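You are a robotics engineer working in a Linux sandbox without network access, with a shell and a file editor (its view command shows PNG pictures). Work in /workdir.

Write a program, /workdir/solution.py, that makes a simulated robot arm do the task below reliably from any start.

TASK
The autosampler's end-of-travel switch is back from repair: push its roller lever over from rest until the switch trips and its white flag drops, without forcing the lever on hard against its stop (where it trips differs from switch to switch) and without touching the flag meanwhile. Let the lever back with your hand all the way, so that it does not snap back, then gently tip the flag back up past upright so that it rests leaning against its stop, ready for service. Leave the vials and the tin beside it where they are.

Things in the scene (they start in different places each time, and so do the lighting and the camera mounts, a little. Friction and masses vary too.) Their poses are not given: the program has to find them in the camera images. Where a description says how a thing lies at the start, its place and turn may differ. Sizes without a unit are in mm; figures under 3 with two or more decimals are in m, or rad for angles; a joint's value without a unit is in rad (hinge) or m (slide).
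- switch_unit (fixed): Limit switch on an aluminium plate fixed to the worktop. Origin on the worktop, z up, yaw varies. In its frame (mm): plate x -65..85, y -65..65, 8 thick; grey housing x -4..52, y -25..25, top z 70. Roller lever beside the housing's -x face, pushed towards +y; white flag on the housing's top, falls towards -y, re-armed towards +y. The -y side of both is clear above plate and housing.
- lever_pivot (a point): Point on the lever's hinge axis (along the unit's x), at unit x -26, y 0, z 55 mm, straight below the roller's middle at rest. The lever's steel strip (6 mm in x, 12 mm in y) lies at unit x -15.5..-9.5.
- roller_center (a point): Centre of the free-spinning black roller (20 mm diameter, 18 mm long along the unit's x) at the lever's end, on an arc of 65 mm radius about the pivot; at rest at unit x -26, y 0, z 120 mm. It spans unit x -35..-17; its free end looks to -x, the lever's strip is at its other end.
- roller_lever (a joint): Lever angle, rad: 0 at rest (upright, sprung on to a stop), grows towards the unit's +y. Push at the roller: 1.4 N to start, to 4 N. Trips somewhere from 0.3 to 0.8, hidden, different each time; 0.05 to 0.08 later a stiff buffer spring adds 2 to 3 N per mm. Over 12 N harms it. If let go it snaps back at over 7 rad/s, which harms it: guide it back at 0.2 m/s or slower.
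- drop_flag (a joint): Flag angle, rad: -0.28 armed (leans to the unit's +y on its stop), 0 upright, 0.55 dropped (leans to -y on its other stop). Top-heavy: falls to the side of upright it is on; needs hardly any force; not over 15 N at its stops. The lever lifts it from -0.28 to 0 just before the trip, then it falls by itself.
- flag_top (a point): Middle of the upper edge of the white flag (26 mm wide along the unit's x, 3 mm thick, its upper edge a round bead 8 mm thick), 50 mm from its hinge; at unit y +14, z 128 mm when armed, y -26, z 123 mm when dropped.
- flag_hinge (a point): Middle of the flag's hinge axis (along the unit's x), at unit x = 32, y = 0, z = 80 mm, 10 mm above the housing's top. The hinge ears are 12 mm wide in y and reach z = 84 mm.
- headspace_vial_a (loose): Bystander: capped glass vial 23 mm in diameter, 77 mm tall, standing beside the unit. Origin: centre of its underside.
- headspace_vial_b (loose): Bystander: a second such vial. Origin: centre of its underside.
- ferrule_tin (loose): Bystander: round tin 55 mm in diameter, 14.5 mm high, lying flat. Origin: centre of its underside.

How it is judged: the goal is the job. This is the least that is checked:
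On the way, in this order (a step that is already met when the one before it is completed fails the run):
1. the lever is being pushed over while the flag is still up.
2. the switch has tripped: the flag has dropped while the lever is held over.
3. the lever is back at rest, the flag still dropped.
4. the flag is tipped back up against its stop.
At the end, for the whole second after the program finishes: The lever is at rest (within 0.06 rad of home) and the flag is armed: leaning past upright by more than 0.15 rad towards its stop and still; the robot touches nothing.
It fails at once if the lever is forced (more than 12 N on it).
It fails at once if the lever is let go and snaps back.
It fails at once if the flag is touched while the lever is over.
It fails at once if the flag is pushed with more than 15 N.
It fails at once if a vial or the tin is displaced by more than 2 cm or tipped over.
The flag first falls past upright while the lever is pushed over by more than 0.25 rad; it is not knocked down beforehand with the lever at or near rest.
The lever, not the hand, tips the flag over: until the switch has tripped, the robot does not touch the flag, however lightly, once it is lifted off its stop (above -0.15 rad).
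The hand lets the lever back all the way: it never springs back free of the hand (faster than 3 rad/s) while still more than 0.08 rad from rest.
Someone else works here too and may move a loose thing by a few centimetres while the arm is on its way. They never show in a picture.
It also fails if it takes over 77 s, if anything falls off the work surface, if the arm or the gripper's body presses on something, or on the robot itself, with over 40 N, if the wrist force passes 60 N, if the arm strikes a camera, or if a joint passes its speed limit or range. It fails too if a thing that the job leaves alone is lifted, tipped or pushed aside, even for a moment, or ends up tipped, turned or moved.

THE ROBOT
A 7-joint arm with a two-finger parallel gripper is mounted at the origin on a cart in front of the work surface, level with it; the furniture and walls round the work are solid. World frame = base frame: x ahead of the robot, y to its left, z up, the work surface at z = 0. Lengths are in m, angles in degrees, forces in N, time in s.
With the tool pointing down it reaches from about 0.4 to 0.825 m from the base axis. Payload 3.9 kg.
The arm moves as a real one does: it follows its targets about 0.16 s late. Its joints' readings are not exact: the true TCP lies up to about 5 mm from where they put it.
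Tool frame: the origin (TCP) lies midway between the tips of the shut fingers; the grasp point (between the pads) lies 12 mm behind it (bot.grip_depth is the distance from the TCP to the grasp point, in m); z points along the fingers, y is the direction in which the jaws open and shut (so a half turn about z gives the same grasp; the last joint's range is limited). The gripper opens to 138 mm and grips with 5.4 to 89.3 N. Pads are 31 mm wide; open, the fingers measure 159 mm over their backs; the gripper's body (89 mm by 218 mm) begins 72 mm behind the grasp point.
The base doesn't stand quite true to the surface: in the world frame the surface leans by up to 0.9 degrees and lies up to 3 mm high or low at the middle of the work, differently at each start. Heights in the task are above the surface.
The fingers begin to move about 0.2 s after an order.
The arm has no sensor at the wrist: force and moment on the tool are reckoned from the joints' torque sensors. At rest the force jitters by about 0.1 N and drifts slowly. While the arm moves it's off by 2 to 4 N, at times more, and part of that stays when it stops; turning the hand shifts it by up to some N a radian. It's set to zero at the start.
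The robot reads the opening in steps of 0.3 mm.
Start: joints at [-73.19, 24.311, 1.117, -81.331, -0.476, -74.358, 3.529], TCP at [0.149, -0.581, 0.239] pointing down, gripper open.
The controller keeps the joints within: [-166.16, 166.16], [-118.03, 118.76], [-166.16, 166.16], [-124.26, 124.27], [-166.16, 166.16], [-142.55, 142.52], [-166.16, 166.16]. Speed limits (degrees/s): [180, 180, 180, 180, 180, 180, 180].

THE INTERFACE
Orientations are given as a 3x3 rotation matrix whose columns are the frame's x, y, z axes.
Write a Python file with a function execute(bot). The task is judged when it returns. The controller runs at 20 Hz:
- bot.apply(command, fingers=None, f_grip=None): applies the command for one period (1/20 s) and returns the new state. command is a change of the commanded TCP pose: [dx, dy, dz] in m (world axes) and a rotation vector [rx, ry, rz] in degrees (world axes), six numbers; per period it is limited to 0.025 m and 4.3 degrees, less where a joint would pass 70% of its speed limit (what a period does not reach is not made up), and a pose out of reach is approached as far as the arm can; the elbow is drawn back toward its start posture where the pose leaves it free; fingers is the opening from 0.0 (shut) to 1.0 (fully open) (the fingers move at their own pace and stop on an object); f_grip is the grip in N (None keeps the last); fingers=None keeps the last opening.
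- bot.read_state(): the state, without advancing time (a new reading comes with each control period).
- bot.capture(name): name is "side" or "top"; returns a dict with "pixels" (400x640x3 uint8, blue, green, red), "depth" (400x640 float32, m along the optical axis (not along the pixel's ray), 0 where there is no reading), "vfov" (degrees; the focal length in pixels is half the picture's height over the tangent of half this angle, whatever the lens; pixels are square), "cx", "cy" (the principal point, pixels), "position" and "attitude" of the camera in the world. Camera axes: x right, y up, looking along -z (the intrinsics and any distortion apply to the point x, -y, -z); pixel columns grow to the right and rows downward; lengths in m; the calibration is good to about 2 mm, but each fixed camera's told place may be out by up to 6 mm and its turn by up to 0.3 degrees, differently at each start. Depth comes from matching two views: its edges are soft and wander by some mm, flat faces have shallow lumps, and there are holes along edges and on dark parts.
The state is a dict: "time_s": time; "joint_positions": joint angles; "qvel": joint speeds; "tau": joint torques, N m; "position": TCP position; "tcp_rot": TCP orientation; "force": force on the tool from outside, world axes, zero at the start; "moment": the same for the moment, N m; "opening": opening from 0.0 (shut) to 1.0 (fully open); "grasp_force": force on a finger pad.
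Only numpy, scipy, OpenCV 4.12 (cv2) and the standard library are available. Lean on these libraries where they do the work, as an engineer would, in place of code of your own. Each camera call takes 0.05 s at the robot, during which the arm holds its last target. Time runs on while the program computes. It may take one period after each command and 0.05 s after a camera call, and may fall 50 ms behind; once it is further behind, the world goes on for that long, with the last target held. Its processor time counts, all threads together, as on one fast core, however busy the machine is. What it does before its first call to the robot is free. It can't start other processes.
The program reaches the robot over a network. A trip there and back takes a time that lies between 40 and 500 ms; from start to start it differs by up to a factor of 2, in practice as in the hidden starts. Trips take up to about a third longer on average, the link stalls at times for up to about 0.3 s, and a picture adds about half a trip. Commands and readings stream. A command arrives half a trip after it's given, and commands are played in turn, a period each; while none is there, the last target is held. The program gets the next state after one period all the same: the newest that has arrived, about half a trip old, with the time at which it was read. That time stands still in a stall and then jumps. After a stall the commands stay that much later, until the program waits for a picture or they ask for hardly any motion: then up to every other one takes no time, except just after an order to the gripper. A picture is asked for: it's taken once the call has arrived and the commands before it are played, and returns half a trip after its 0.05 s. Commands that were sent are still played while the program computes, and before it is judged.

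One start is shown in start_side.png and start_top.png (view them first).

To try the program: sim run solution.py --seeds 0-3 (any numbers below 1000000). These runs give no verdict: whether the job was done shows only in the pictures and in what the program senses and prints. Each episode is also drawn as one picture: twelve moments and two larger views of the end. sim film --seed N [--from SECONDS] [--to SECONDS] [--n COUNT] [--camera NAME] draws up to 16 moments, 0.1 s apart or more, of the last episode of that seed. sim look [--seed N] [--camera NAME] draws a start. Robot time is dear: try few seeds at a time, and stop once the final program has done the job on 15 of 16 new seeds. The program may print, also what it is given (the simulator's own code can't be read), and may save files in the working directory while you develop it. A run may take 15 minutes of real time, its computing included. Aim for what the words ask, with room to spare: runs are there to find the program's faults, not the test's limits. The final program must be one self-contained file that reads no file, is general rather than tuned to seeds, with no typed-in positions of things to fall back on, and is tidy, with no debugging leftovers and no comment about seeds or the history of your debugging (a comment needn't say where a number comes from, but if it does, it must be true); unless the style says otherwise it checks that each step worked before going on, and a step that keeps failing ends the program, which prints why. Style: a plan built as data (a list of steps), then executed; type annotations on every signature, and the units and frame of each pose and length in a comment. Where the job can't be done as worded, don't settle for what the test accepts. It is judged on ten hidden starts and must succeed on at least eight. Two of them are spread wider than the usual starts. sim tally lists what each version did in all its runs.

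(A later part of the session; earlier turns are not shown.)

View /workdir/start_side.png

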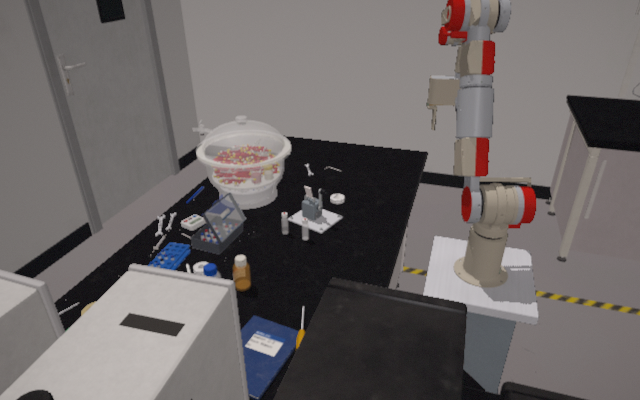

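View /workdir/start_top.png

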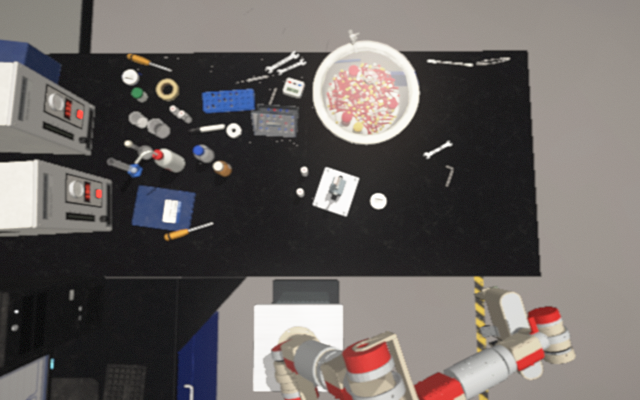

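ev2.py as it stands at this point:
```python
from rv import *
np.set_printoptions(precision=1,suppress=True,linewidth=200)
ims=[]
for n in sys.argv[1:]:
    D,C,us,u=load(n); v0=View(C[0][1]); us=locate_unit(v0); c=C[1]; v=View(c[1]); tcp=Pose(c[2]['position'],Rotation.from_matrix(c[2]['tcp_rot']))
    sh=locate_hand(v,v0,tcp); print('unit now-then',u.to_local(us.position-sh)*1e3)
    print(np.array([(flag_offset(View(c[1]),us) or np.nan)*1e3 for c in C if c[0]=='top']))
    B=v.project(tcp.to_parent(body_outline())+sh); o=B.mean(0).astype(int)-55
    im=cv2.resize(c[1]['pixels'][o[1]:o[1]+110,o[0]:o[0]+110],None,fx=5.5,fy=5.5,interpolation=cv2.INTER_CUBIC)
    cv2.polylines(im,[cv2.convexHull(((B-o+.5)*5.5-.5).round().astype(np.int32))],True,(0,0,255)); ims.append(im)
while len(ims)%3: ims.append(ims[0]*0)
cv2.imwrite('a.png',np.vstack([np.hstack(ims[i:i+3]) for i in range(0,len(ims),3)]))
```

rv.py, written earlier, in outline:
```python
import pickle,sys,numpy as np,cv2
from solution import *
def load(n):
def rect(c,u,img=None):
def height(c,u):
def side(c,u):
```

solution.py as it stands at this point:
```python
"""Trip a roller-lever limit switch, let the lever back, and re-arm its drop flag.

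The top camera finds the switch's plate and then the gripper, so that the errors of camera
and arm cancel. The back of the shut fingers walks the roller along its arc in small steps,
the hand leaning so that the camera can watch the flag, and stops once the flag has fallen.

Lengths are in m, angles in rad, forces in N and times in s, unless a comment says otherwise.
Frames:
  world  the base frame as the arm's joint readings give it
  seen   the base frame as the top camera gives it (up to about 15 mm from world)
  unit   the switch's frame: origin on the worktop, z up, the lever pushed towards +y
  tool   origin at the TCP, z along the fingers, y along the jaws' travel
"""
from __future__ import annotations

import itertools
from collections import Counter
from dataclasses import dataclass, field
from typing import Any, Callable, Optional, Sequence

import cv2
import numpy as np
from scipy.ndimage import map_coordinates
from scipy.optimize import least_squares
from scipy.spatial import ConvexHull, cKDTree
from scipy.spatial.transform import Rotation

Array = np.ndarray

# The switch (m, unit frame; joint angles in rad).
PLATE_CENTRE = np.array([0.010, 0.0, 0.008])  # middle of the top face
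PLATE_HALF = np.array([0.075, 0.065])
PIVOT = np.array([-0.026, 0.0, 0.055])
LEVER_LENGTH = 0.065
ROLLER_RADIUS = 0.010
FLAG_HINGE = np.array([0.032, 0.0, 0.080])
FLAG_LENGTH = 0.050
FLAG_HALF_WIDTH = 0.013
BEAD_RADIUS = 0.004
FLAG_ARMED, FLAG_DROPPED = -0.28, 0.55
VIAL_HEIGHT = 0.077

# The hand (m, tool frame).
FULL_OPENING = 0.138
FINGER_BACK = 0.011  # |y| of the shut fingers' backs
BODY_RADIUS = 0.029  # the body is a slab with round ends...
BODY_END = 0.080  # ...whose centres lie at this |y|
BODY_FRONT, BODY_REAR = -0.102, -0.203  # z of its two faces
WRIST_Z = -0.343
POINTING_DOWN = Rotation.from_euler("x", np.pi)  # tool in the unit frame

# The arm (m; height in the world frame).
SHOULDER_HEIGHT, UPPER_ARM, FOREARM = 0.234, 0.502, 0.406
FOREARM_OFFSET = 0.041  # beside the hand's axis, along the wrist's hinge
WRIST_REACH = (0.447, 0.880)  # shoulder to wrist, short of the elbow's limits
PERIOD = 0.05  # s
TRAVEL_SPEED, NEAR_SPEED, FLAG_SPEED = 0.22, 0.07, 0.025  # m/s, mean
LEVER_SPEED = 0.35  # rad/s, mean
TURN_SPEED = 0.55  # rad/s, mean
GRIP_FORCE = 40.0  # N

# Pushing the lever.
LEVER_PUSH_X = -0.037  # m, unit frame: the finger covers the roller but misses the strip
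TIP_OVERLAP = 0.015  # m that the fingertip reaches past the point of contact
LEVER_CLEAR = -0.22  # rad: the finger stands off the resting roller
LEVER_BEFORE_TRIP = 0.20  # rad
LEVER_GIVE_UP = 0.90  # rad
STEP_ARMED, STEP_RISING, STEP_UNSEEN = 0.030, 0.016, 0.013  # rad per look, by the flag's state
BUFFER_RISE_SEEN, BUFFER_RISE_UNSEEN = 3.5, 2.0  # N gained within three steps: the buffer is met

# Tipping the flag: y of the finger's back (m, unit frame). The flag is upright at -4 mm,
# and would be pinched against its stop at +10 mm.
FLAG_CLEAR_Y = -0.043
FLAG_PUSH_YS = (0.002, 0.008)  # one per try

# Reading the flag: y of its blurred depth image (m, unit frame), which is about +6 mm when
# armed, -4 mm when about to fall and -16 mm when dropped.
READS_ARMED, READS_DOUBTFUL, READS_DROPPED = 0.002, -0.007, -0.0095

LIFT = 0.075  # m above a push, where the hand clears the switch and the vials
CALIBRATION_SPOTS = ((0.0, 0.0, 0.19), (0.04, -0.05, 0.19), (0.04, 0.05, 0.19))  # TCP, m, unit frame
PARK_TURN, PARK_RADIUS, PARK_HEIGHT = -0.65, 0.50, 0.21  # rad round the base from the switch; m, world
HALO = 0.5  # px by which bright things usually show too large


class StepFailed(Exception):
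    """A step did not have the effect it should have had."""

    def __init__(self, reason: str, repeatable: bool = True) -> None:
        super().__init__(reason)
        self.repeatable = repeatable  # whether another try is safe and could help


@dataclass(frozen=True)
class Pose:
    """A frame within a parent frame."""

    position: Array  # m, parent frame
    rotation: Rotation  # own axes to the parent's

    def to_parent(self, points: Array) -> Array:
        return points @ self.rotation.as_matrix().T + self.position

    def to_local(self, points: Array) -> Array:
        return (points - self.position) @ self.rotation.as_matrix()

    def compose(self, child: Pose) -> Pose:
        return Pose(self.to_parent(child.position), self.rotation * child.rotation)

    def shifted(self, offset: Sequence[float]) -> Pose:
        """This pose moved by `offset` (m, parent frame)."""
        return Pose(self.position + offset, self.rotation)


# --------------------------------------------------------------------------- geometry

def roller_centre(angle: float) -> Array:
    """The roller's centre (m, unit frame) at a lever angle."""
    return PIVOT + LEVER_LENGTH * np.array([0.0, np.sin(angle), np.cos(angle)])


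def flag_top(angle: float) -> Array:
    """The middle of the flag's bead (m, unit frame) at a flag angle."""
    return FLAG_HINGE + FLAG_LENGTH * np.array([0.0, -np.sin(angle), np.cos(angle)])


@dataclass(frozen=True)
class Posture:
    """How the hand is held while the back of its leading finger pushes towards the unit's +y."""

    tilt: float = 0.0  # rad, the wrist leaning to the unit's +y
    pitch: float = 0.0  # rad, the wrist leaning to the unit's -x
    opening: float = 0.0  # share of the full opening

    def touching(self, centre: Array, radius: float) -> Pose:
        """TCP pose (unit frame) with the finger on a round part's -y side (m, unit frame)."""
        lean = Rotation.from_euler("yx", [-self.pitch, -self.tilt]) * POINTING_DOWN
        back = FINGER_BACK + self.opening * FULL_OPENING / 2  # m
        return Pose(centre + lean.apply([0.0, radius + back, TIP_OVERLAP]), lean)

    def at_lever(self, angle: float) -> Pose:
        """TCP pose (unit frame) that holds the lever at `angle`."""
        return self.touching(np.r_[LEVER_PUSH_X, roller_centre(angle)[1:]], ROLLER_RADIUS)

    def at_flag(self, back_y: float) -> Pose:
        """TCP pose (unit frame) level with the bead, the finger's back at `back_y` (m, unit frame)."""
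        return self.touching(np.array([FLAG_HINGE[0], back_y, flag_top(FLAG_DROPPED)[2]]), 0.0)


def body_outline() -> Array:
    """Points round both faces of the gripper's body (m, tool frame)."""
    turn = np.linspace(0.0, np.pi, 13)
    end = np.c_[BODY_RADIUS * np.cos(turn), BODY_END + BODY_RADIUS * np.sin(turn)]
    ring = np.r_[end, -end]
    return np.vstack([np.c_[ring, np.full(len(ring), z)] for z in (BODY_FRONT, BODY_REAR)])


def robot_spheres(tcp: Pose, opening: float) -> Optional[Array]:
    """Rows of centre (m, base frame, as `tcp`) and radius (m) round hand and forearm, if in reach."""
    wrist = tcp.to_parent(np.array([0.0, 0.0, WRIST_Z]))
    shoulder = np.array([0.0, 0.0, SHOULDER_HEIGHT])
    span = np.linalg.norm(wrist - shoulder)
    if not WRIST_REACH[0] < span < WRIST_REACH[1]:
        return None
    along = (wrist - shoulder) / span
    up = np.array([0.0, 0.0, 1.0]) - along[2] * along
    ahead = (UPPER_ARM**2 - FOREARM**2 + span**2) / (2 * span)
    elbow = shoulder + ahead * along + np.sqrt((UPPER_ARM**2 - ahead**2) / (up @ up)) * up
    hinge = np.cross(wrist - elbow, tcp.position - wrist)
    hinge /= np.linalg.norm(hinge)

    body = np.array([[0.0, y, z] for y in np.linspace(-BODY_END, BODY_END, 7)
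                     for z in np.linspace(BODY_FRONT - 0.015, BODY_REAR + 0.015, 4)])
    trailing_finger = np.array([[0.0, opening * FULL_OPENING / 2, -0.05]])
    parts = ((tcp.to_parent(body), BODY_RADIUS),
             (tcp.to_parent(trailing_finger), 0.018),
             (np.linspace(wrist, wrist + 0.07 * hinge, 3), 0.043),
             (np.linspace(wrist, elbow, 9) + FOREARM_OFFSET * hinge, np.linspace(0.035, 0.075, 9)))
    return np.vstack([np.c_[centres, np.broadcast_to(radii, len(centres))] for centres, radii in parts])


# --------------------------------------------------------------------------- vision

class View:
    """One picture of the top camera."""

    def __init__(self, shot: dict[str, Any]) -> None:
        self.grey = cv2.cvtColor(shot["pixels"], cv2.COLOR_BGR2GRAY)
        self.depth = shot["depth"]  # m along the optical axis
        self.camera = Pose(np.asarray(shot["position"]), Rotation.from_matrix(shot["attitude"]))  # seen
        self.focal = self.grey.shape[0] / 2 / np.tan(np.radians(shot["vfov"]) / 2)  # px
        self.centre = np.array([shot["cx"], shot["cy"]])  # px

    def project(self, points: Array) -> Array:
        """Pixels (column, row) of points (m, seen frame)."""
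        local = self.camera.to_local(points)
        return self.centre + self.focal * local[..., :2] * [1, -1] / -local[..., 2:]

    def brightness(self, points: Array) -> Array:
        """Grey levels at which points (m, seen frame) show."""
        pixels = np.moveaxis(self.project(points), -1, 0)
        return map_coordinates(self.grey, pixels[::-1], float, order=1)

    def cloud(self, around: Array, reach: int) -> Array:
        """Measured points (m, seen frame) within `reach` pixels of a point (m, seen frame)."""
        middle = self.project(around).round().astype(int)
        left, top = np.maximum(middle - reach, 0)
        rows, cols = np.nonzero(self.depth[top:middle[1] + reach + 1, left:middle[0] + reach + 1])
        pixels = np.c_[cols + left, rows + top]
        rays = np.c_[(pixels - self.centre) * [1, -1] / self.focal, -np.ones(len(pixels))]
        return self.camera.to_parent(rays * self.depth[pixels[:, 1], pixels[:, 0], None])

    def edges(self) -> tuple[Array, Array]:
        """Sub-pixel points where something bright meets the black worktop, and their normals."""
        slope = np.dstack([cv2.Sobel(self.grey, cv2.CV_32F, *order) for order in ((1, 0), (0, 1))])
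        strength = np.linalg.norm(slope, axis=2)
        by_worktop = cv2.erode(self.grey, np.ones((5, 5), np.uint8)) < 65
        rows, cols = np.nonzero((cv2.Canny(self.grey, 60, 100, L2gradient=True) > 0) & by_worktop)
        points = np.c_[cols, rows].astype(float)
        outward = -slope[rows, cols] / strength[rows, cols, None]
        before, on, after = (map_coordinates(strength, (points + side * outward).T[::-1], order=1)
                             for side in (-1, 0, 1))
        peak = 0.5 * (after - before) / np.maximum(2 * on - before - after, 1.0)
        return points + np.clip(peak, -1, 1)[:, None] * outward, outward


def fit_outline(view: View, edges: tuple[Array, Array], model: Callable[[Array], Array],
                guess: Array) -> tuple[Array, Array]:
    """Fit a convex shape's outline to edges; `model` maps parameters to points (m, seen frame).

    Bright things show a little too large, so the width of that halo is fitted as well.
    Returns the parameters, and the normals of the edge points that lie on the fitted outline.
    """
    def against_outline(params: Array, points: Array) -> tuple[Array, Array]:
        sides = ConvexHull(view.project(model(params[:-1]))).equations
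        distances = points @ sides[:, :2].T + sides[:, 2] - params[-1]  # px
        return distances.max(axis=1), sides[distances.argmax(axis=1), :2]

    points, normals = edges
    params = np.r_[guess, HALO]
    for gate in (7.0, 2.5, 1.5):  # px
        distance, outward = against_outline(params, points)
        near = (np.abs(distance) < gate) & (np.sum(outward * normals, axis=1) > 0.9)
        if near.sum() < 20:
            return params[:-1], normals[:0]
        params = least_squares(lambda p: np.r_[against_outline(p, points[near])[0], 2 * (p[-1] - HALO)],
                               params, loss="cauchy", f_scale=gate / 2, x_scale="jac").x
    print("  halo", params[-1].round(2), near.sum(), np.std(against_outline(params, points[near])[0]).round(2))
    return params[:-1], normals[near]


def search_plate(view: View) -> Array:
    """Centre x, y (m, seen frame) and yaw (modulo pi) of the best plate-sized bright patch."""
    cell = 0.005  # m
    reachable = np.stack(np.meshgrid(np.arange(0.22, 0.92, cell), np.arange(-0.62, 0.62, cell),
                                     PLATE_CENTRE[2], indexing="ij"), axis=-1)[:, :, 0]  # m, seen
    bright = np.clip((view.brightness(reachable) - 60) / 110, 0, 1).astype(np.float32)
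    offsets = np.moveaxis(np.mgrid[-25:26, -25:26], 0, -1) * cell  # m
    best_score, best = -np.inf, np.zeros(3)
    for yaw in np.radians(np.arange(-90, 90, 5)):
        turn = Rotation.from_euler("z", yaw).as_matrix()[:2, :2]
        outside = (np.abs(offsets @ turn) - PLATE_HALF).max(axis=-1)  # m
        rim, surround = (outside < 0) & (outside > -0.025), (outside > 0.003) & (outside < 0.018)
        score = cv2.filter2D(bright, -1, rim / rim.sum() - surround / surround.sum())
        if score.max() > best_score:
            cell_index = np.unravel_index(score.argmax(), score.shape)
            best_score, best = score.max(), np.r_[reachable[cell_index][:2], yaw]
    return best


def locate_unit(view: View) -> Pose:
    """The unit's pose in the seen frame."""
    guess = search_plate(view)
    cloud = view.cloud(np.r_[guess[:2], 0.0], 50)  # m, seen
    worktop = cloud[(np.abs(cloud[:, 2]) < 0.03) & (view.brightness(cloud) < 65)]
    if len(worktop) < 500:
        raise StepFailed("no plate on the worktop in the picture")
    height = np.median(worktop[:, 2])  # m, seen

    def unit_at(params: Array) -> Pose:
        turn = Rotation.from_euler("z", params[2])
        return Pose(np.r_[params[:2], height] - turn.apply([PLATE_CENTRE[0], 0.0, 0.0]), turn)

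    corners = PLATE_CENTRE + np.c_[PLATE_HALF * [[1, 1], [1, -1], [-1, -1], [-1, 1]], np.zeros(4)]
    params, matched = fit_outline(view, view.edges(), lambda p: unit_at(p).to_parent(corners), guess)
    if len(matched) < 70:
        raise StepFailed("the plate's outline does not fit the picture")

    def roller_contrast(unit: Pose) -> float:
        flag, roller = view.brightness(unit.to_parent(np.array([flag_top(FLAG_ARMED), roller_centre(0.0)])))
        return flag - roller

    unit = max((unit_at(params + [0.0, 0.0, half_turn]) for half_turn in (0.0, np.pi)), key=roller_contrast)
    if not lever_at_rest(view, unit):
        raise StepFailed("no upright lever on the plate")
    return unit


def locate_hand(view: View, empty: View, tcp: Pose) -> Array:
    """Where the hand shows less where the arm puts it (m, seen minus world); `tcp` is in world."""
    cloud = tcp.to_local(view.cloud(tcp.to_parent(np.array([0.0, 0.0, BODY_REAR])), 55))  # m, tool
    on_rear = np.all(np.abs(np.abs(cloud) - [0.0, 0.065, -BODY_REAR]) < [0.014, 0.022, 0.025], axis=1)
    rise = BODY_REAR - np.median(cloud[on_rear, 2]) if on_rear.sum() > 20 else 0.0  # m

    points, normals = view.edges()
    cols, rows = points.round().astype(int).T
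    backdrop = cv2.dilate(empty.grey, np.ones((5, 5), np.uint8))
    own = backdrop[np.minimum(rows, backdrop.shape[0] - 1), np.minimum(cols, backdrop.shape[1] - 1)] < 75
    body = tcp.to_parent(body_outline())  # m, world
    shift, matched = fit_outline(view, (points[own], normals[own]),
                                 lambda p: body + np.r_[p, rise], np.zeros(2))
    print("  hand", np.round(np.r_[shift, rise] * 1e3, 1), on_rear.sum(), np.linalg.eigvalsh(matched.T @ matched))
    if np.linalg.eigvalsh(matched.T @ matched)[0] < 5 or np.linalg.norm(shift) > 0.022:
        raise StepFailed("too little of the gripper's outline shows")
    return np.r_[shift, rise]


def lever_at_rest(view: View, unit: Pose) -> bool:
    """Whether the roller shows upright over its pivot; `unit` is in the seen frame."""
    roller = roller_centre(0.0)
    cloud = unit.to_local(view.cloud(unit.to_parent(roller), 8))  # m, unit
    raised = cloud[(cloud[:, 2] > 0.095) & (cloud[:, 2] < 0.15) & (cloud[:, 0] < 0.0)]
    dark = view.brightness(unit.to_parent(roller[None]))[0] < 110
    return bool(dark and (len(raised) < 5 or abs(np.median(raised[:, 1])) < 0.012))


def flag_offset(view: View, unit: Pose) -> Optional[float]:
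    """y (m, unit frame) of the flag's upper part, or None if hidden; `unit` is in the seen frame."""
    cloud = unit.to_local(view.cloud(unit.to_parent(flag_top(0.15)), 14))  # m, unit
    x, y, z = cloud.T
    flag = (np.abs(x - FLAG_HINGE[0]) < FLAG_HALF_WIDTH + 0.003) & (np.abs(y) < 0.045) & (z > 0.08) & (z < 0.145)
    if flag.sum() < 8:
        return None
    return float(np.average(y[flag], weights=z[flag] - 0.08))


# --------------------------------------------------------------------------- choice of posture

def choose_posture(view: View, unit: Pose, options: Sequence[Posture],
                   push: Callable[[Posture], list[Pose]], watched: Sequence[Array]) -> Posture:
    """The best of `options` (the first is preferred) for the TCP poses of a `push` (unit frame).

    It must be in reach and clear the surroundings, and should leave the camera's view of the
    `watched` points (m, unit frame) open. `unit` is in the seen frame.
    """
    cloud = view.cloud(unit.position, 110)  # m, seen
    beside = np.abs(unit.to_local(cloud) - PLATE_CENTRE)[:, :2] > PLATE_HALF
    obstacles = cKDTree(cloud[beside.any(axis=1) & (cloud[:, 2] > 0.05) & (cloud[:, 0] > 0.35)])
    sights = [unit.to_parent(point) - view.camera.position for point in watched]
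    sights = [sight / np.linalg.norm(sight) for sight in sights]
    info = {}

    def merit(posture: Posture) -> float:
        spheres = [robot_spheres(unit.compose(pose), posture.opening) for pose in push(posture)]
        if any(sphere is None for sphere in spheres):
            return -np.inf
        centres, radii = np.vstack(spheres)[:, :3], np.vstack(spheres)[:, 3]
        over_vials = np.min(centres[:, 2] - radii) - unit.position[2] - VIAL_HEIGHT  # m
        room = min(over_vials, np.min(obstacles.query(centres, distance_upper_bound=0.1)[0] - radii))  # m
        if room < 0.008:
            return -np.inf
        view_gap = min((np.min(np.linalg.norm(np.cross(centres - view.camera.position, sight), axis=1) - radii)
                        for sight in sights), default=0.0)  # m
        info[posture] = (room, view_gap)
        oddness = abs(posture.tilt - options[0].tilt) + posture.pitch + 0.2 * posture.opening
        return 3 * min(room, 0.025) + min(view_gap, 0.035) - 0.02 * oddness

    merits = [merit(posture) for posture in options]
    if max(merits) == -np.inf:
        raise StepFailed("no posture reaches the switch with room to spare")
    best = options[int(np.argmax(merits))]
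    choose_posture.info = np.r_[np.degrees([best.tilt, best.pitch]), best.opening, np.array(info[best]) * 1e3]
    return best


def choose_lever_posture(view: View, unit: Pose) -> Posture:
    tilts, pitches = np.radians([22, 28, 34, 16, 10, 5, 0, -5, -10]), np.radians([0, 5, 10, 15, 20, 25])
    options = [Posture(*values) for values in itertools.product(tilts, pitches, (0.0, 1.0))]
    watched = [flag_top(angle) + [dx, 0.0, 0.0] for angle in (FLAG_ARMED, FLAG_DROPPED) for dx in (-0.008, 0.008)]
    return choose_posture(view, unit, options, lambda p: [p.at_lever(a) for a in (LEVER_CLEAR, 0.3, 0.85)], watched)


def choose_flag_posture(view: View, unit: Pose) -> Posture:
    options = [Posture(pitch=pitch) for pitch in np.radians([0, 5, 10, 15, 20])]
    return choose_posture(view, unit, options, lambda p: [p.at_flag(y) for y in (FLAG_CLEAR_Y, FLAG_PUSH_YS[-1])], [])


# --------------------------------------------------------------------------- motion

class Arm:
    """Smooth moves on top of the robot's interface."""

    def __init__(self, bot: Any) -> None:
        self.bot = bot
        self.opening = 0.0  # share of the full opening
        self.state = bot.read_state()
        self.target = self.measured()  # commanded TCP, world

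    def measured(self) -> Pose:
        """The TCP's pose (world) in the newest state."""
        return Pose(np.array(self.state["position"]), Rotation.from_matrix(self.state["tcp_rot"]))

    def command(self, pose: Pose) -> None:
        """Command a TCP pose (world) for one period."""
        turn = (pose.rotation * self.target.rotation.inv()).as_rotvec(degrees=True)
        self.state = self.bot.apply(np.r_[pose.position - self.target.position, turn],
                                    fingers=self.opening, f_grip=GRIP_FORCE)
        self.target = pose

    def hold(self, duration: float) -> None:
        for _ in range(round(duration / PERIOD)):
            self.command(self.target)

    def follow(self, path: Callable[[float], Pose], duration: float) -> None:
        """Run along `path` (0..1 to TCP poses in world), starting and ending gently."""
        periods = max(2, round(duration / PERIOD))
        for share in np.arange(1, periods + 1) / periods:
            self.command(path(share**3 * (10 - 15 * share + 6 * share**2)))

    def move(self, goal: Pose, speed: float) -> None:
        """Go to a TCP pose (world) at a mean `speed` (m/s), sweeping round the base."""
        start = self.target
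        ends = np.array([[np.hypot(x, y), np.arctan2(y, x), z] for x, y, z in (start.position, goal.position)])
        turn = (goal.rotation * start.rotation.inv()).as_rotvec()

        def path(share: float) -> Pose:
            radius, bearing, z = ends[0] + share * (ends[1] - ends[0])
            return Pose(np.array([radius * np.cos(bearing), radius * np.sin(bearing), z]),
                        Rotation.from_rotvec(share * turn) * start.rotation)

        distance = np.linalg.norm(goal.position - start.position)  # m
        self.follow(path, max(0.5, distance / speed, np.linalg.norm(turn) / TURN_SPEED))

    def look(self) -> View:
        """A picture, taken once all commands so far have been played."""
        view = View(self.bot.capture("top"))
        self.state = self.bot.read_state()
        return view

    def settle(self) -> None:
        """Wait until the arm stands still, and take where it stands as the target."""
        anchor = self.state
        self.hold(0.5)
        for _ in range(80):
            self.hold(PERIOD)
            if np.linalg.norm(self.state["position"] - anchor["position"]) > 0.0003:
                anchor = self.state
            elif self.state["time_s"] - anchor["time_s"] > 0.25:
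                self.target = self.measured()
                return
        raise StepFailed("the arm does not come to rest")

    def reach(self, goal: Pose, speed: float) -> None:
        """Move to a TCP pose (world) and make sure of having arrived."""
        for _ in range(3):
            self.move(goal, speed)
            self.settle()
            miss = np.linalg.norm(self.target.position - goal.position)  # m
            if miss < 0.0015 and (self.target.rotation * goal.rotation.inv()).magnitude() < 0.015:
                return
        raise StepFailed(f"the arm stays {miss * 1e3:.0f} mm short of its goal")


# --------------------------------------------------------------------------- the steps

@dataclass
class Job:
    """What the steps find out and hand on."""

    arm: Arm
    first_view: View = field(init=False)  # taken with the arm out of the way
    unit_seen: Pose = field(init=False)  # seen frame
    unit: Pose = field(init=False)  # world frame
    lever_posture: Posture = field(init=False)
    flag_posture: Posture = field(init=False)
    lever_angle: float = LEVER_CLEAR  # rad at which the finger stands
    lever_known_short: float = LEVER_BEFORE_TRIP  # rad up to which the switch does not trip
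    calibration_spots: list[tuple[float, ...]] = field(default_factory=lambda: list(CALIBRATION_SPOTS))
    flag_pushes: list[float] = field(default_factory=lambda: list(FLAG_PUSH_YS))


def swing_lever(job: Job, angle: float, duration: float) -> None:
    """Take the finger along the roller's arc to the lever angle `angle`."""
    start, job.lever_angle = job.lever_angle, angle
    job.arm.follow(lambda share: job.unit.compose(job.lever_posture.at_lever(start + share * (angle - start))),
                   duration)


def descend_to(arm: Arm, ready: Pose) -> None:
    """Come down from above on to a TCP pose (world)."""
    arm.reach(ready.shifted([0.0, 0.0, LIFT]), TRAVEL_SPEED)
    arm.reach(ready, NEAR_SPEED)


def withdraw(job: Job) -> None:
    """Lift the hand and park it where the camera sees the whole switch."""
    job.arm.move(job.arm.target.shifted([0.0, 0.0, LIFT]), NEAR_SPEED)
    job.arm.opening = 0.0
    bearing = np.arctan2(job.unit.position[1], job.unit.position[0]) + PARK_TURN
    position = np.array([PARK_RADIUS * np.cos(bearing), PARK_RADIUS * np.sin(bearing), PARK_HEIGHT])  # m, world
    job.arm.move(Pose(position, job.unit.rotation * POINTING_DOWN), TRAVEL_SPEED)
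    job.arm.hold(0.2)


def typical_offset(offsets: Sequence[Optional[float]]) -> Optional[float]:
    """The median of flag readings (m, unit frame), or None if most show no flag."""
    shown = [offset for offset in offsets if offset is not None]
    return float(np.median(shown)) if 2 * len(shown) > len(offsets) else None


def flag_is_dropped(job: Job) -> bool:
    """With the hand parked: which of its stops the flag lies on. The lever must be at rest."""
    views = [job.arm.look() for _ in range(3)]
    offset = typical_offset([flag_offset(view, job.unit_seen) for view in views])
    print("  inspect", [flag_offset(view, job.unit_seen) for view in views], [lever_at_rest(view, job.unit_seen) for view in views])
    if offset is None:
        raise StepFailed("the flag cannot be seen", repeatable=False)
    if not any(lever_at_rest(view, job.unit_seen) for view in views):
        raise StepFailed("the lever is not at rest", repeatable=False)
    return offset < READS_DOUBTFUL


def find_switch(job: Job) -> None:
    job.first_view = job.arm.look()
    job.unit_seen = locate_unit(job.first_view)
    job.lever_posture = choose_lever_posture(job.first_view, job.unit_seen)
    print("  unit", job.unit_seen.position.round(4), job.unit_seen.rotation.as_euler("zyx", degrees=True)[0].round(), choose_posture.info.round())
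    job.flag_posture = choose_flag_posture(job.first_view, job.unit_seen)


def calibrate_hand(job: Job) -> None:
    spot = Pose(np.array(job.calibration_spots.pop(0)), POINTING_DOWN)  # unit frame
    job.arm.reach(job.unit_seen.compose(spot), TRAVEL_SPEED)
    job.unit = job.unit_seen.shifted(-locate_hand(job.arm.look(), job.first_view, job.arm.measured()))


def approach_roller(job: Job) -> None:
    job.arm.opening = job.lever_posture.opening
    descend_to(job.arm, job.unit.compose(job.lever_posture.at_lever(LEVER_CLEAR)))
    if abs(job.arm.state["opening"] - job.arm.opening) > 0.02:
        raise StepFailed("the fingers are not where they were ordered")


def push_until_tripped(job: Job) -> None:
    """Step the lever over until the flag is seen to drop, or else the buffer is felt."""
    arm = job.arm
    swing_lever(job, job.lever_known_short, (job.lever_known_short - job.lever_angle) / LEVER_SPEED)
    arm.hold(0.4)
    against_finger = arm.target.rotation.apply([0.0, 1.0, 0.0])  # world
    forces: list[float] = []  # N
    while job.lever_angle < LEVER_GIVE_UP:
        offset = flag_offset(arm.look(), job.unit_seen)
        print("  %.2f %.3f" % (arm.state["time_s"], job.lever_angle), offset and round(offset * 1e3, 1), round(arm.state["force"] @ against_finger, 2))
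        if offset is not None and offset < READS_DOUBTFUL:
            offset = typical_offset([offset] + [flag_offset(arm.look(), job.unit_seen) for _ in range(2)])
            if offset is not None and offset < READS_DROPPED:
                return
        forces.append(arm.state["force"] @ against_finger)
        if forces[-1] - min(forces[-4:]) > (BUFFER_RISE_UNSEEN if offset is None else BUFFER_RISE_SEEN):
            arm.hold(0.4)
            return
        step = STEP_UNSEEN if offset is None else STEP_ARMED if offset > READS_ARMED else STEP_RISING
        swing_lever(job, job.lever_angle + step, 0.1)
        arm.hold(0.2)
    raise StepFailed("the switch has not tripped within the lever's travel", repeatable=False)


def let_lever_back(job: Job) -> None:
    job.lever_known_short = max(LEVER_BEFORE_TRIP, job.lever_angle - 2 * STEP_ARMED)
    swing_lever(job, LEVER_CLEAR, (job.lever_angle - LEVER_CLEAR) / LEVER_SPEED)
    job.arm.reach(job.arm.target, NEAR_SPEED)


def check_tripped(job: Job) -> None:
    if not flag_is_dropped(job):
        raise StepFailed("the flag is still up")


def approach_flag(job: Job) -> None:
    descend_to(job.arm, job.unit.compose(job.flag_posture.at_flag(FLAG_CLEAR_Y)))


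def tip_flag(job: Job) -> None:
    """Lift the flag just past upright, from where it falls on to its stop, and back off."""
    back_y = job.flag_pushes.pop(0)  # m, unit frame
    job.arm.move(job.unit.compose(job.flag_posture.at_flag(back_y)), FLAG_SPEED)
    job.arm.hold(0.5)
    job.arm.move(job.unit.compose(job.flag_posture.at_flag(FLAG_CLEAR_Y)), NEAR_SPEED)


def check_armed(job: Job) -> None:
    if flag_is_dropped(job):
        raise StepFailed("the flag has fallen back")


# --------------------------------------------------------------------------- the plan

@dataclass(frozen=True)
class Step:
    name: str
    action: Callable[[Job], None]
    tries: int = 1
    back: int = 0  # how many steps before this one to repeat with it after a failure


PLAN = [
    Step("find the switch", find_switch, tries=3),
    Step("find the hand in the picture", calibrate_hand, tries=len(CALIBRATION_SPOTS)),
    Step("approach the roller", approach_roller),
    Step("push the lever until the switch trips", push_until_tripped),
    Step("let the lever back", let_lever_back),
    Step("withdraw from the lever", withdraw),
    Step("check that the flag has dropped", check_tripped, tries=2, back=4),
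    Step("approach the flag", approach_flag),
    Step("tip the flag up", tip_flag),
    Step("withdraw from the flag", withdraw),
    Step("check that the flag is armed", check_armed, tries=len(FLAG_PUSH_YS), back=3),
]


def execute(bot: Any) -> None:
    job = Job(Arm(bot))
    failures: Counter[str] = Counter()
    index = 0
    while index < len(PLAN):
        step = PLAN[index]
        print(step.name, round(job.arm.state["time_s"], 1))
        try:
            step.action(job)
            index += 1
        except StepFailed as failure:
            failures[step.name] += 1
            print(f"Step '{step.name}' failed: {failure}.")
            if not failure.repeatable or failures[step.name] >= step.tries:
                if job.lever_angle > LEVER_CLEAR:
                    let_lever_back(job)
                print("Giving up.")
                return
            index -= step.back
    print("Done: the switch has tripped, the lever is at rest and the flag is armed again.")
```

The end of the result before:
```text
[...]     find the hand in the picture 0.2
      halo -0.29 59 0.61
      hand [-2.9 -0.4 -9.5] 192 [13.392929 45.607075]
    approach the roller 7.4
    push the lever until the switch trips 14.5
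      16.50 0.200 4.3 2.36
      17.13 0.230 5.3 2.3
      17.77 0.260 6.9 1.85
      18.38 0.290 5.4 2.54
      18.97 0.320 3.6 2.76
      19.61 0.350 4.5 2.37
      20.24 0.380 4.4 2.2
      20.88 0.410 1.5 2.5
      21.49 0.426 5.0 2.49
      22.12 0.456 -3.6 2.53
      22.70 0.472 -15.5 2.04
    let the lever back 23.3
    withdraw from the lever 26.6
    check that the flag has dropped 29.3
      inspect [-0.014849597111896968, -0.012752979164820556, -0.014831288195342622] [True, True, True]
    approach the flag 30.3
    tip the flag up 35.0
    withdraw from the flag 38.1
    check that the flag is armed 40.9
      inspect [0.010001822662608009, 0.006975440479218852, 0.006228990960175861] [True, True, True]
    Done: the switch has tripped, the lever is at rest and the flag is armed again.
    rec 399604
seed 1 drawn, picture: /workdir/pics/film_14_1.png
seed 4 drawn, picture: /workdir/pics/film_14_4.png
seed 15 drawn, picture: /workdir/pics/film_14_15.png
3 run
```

```bash
cd /workdir; python3 ev2.py 402507 361405 399604 | grep -v '^\[' ; cat > fc.py <<'E'
from rv import *
ims=[]
for n in sys.argv[1:]:
    D,C,us,u=load(n); P=Posture(*D['post']); im=np.full((250,600,3),255,np.uint8)
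    A=np.arange(-.25,.95,.002); path=np.array([u.compose(P.at_lever(a)).position for a in A]); nrm=u.compose(P.at_lever(0)).rotation.apply([0,1,0])
    pts=[]
    for c,st in D['log']:
        d=np.linalg.norm(path-st['position'],axis=1)
        if d.min()<.0015: pts.append((A[d.argmin()],st['force']@nrm))
    pts=np.array(pts); pts[:,1]-=pts[0,1]; k=pts[:,0].argmax(); xy=np.c_[(pts[:,0]+.25)*500,190-pts[:,1]*20].astype(np.int32)
    for a in np.arange(-.2,.95,.1): cv2.line(im,(int(round((a+.25)*500)),0),(int(round((a+.25)*500)),250),(0,0,0) if abs(a)<.01 else (220,220,220))
    for f in range(-2,10,2): cv2.line(im,(0,190-f*20),(600,190-f*20),(220,220,220))
    cv2.polylines(im,[xy[:k+1]],False,(0,0,255));cv2.polylines(im,[xy[k:]],False,(255,0,0)); cv2.putText(im,n,(5,15),0,.5,(0,0,0)); ims.append(im)
while len(ims)%3: ims.append(ims[0]*0)
cv2.imwrite('b.png',np.vstack([np.hstack(ims[i:i+3]) for i in range(0,len(ims),3)]))
E
python3 fc.py 402507 361405 399604 365341 385646
```

View /workdir/a.png

View /workdir/b.png

```text
  halo 0.55 198 0.12
  halo -0.25 86 0.31
  hand [-2.2  6.7 -5.2] 243 [16. 70.]
unit now-then [0. 0. 0.]
  halo 0.52 201 0.1
  halo 0.3 36 0.16
  hand [-0.4  6.3 -2.9] 206 [14.7 21.3]
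unit now-then [0. 0. 0.]
  halo 0.62 145 0.18
  halo -0.29 59 0.61
  hand [-2.9 -0.4 -9.5] 192 [13.4 45.6]
unit now-then [0. 0. 0.]
```

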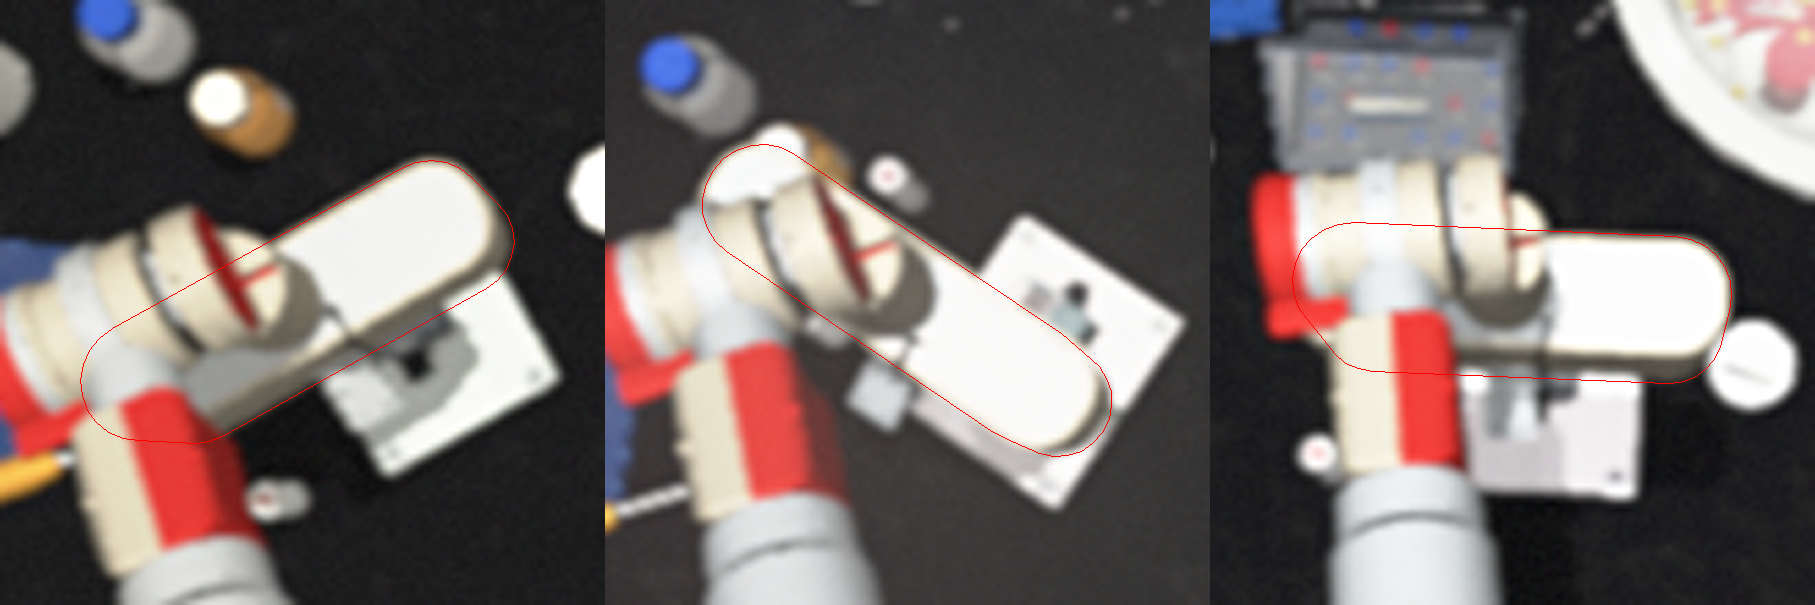

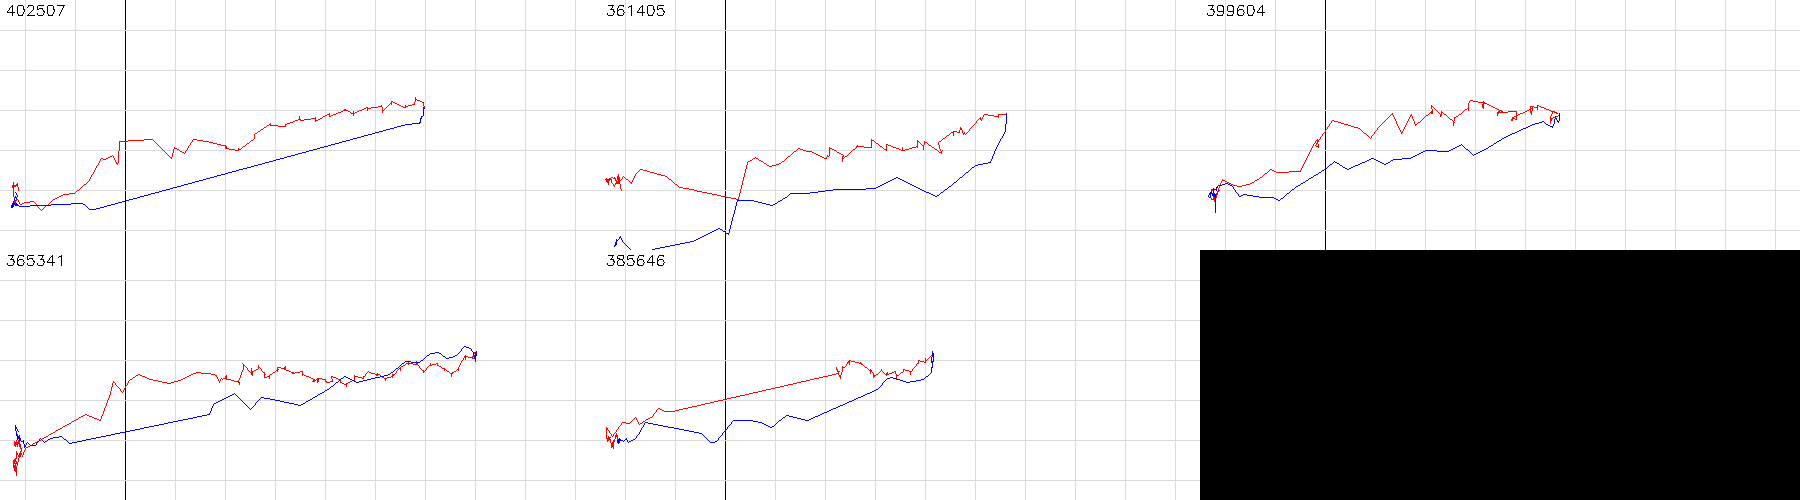

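```bash
cd /workdir; python3 - <<'E'
s=open('solution.py').read()
i=s.index('def body_outline'); j=s.index('def robot_spheres')
s=s[:i]+'''def body_outline() -> Array:
    """Points round both faces of the gripper's body (m, tool frame)."""
    turn = np.linspace(0.0, np.pi, 13)
    return np.array([[side * radius * np.cos(a), side * (BODY_END + radius * np.sin(a)), z]
                     for radius, z in ((BODY_RADIUS - BODY_TAPER, BODY_FRONT), (BODY_RADIUS, BODY_REAR))
                     for side in (-1, 1) for a in turn])


'''+s[j:]
s=s.replace("BODY_FRONT, BODY_REAR = -0.102, -0.203  # z of its two faces","BODY_FRONT, BODY_REAR = -0.103, -0.199  # z of its two faces\nBODY_TAPER = 0.003  # by which the front face is smaller all round")
s=s.replace("STEP_UNSEEN = 0.030,","STEP_UNSEEN = 0.024,")
open('solution.py','w').write(s)
E
python3 ev2.py 402507 361405 399604 365341 385646| grep -v '^\['; sed -i 's/d.min()<.0015/d.min()<.004/' fc.py;  python3 fc.py 402507 361405 399604 365341 385646
```

View /workdir/b.png

```text
  halo 0.55 198 0.12
  halo 0.4 86 0.21
  hand [-4.1  6.5 -1.4] 253 [16. 70.]
unit now-then [ 1.7 -0.7 -3.8]
  halo 0.52 201 0.1
  halo 0.3 36 0.16
  hand [-0.4  6.3  1. ] 209 [14.7 21.3]
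unit now-then [ 0. -0. -4.]
  halo 0.62 145 0.18
  halo 0.44 62 0.44
  hand [-4.7  1.3 -5.7] 203 [13.5 48.5]
unit now-then [ 1.9 -1.5 -3.8]
  halo 0.58 142 0.1
  halo 0.32 62 0.22
  hand [ 1.7 -2.6  8.9] 174 [21.3 40.7]
unit now-then [ 0.9 -3.1 -3.8]
  -3.2  -5.8 -13.7 -14.6 -16.1   9.3]
  halo 0.57 199 0.13
  halo 0.56 101 0.39
  hand [2.  3.7 9. ] 203 [35.7 65.3]
unit now-then [ 3.9 -0.1 -3.9]
```

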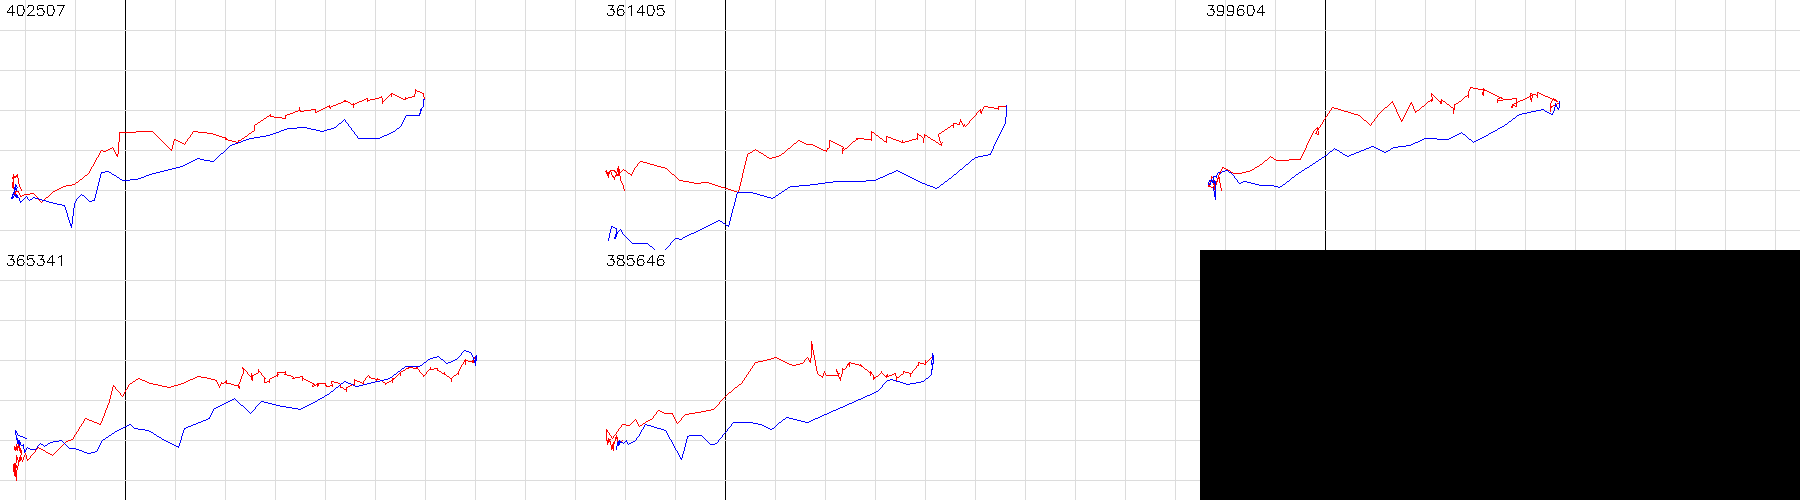

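```bash
cd /workdir; sed -i 's/-0.103, -0.199/-0.103, -0.201/' solution.py; cat solution.py wrap.txt > dev.py; cat >> dev.py <<'E'

_fo=flag_offset
def blind(job):
    def f(v,u): print('      (true reading %s)'%np.round((_fo(v,u) or np.nan)*1e3,1),end=''); return None
    globals()['flag_offset']=f
    try: push_until_tripped(job)
    finally: globals()['flag_offset']=_fo
PLAN[3]=Step('blind',blind)
E
sim run dev.py --seeds 3,4 | grep -v halo; python3 fc.py 365341 399604
```

View /workdir/b.png

```text
seed 3: ran (52.29 s, 0.22 s of it while the program computed)
  peaks (forces smoothed over 0.04 s; joint_speed as a share of its limit): {'wrist_N': 10.46, 'joint_speed': 0.41}
  printed:
    find the switch 0.0
      unit [ 0.4562 -0.2648  0.001 ] 14.0 [10. 20.  1. 63. 49.]
    find the hand in the picture 0.2
      hand [ 1.7 -2.6  7. ] 172 [20.244324 41.75568 ]
    approach the roller 6.7
    blind 10.9
          (true reading 1.5)  12.88 0.200 None 1.89
          (true reading 5.2)  13.50 0.213 None 1.61
          (true reading 6.9)  14.12 0.226 None 1.09
          (true reading 7.5)  14.71 0.239 None 0.72
          (true reading 5.6)  15.46 0.252 None 1.24
          (true reading 4.7)  16.09 0.265 None 1.8
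          (true reading 2.6)  16.64 0.278 None 1.56
          (true reading 7.9)  17.31 0.291 None 1.57
          (true reading 10.8)  17.94 0.304 None 1.38
          (true reading 8.9)  18.57 0.317 None 2.21
          (true reading 4.0)  19.20 0.330 None 2.07
          (true reading 5.6)  19.82 0.343 None 2.92
          (true reading 7.9)  20.44 0.356 None 2.6
          (true reading 6.9)  21.11 0.369 None 2.54
          (true reading 6.0)  21.70 0.382 None 3.06
          (true reading 6.1)  22.37 0.395 None 3.14
          (true reading 3.7)  23.02 0.408 None 2.87
          (true reading 3.0)  23.65 0.421 None 2.62
          (true reading 5.7)  24.29 0.434 None 2.29
          (true reading 5.1)  24.92 0.447 None 2.46
          (true reading 4.7)  25.53 0.460 None 2.42
          (true reading 3.9)  26.16 0.473 None 2.28
          (true reading 6.9)  26.75 0.486 None 2.27
          (true reading 1.5)  27.38 0.499 None 3.0
          (true reading -0.4)  28.03 0.512 None 3.55
          (true reading -0.9)  28.64 0.525 None 3.39
          (true reading 1.7)  29.27 0.538 None 3.18
          (true reading 3.8)  29.90 0.551 None 3.14
          (true reading -0.2)  30.49 0.564 None 3.38
          (true reading 0.1)  31.17 0.577 None 3.32
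          (true reading 0.7)  31.81 0.590 None 3.63
          (true reading 0.3)  32.39 0.603 None 3.73
          (true reading -2.7)  33.02 0.616 None 3.93
          (true reading -3.2)  33.65 0.629 None 4.2
          (true reading -2.3)  34.28 0.642 None 4.01
          (true reading -2.5)  34.88 0.655 None 4.09
          (true reading -6.2)  35.49 0.668 None 4.4
          (true reading -4.0)  36.11 0.681 None 4.3
          (true reading -4.1)  36.77 0.694 None 4.36
          (true reading -3.4)  37.45 0.707 None 4.56
          (true reading -6.9)  38.11 0.720 None 4.29
          (true reading -4.4)  38.73 0.733 None 4.79
          (true reading -16.0)  39.29 0.746 None 4.74
          (true reading -17.9)  39.96 0.759 None 5.05
          (true reading -14.9)  40.62 0.772 None 5.39
          (true reading -14.4)  41.20 0.785 None 5.68
          (true reading -17.0)  41.89 0.798 None 5.89
          (true reading -15.9)  42.52 0.811 None 5.74
          (true reading -13.2)  43.12 0.824 None 5.83
          (true reading -16.5)  43.76 0.837 None 5.7
          (true reading -15.7)  44.38 0.850 None 5.78
          (true reading -17.0)  44.99 0.863 None 5.61
          (true reading -13.7)  45.63 0.876 None 5.44
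          (true reading -16.2)  46.20 0.889 None 5.75
    Step 'blind' failed: the switch has not tripped within the lever's travel.
    Giving up.
    rec 365341
seed 4: ran (55.77 s, 0.25 s of it while the program computed)
  peaks (forces smoothed over 0.04 s; joint_speed as a share of its limit): {'wrist_N': 13.38, 'joint_speed': 0.3}
  printed:
    find the switch 0.0
      unit [ 0.6144 -0.0044 -0.0062] -4.0 [22. 15.  0. 42. 35.]
    find the hand in the picture 0.2
      hand [-4.6  1.2 -7.6] 198 [13.425778 48.574223]
    approach the roller 7.4
    blind 14.5
          (true reading 4.7)  16.50 0.200 None 2.46
          (true reading 6.6)  17.12 0.213 None 2.45
          (true reading 6.9)  17.75 0.226 None 1.76
          (true reading 4.1)  18.36 0.239 None 2.27
          (true reading 7.8)  18.94 0.252 None 2.49
          (true reading 5.3)  19.58 0.265 None 2.12
          (true reading 5.2)  20.21 0.278 None 1.59
          (true reading 7.0)  20.83 0.291 None 1.93
          (true reading 4.3)  21.44 0.304 None 2.24
          (true reading 2.0)  22.07 0.317 None 1.88
          (true reading 4.5)  22.66 0.330 None 1.82
          (true reading 4.4)  23.25 0.343 None 2.34
          (true reading 2.9)  23.87 0.356 None 2.48
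          (true reading 4.0)  24.48 0.369 None 2.16
          (true reading 2.8)  25.10 0.382 None 2.2
          (true reading -0.6)  25.73 0.395 None 2.07
          (true reading 3.4)  26.34 0.408 None 1.88
          (true reading 5.6)  26.96 0.421 None 1.6
          (true reading 5.9)  27.59 0.434 None 1.69
          (true reading -1.6)  28.20 0.447 None 2.27
          (true reading 2.5)  28.82 0.460 None 2.65
          (true reading -15.8)  29.43 0.473 None 2.24
          (true reading -16.0)  30.09 0.486 None 2.48
          (true reading -12.7)  30.69 0.499 None 1.99
          (true reading -14.5)  31.27 0.512 None 2.37
          (true reading -14.1)  31.89 0.525 None 3.9
          (true reading -15.5)  32.52 0.538 None 3.52
          (true reading -15.5)  33.20 0.551 None 4.2
          (true reading -13.8)  33.82 0.564 None 5.01
          (true reading -15.5)  34.44 0.577 None 5.4
          (true reading -12.9)  35.12 0.590 None 5.29
          (true reading -14.2)  35.74 0.603 None 4.97
          (true reading -13.8)  36.33 0.616 None 4.86
          (true reading -14.6)  36.99 0.629 None 4.94
          (true reading -12.8)  37.73 0.642 None 4.52
          (true reading -14.7)  38.36 0.655 None 5.01
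          (true reading -14.3)  39.00 0.668 None 4.84
          (true reading -12.6)  39.57 0.681 None 4.64
          (true reading -13.8)  40.19 0.694 None 4.69
          (true reading -14.4)  40.87 0.707 None 5.54
          (true reading -12.8)  41.49 0.720 None 5.52
          (true reading -13.9)  42.13 0.733 None 6.21
          (true reading -12.9)  42.77 0.746 None 6.76
          (true reading -13.0)  43.41 0.759 None 6.89
          (true reading -13.5)  44.04 0.772 None 7.41
          (true reading -13.4)  44.67 0.785 None 7.76
          (true reading -12.9)  45.31 0.798 None 8.33
          (true reading -15.8)  45.91 0.811 None 8.94
          (true reading -13.6)  46.51 0.824 None 9.45
          (true reading -14.6)  47.12 0.837 None 10.3
          (true reading -13.9)  47.73 0.850 None 10.87
          (true reading -13.9)  48.38 0.863 None 11.22
          (true reading -14.5)  49.11 0.876 None 11.45
          (true reading -14.3)  49.76 0.889 None 12.07
    Step 'blind' failed: the switch has not tripped within the lever's travel.
    Giving up.
    rec 399604
seed 3 drawn, picture: /workdir/pics/film_16_3.png
seed 4 drawn, picture: /workdir/pics/film_16_4.png
2 run
```

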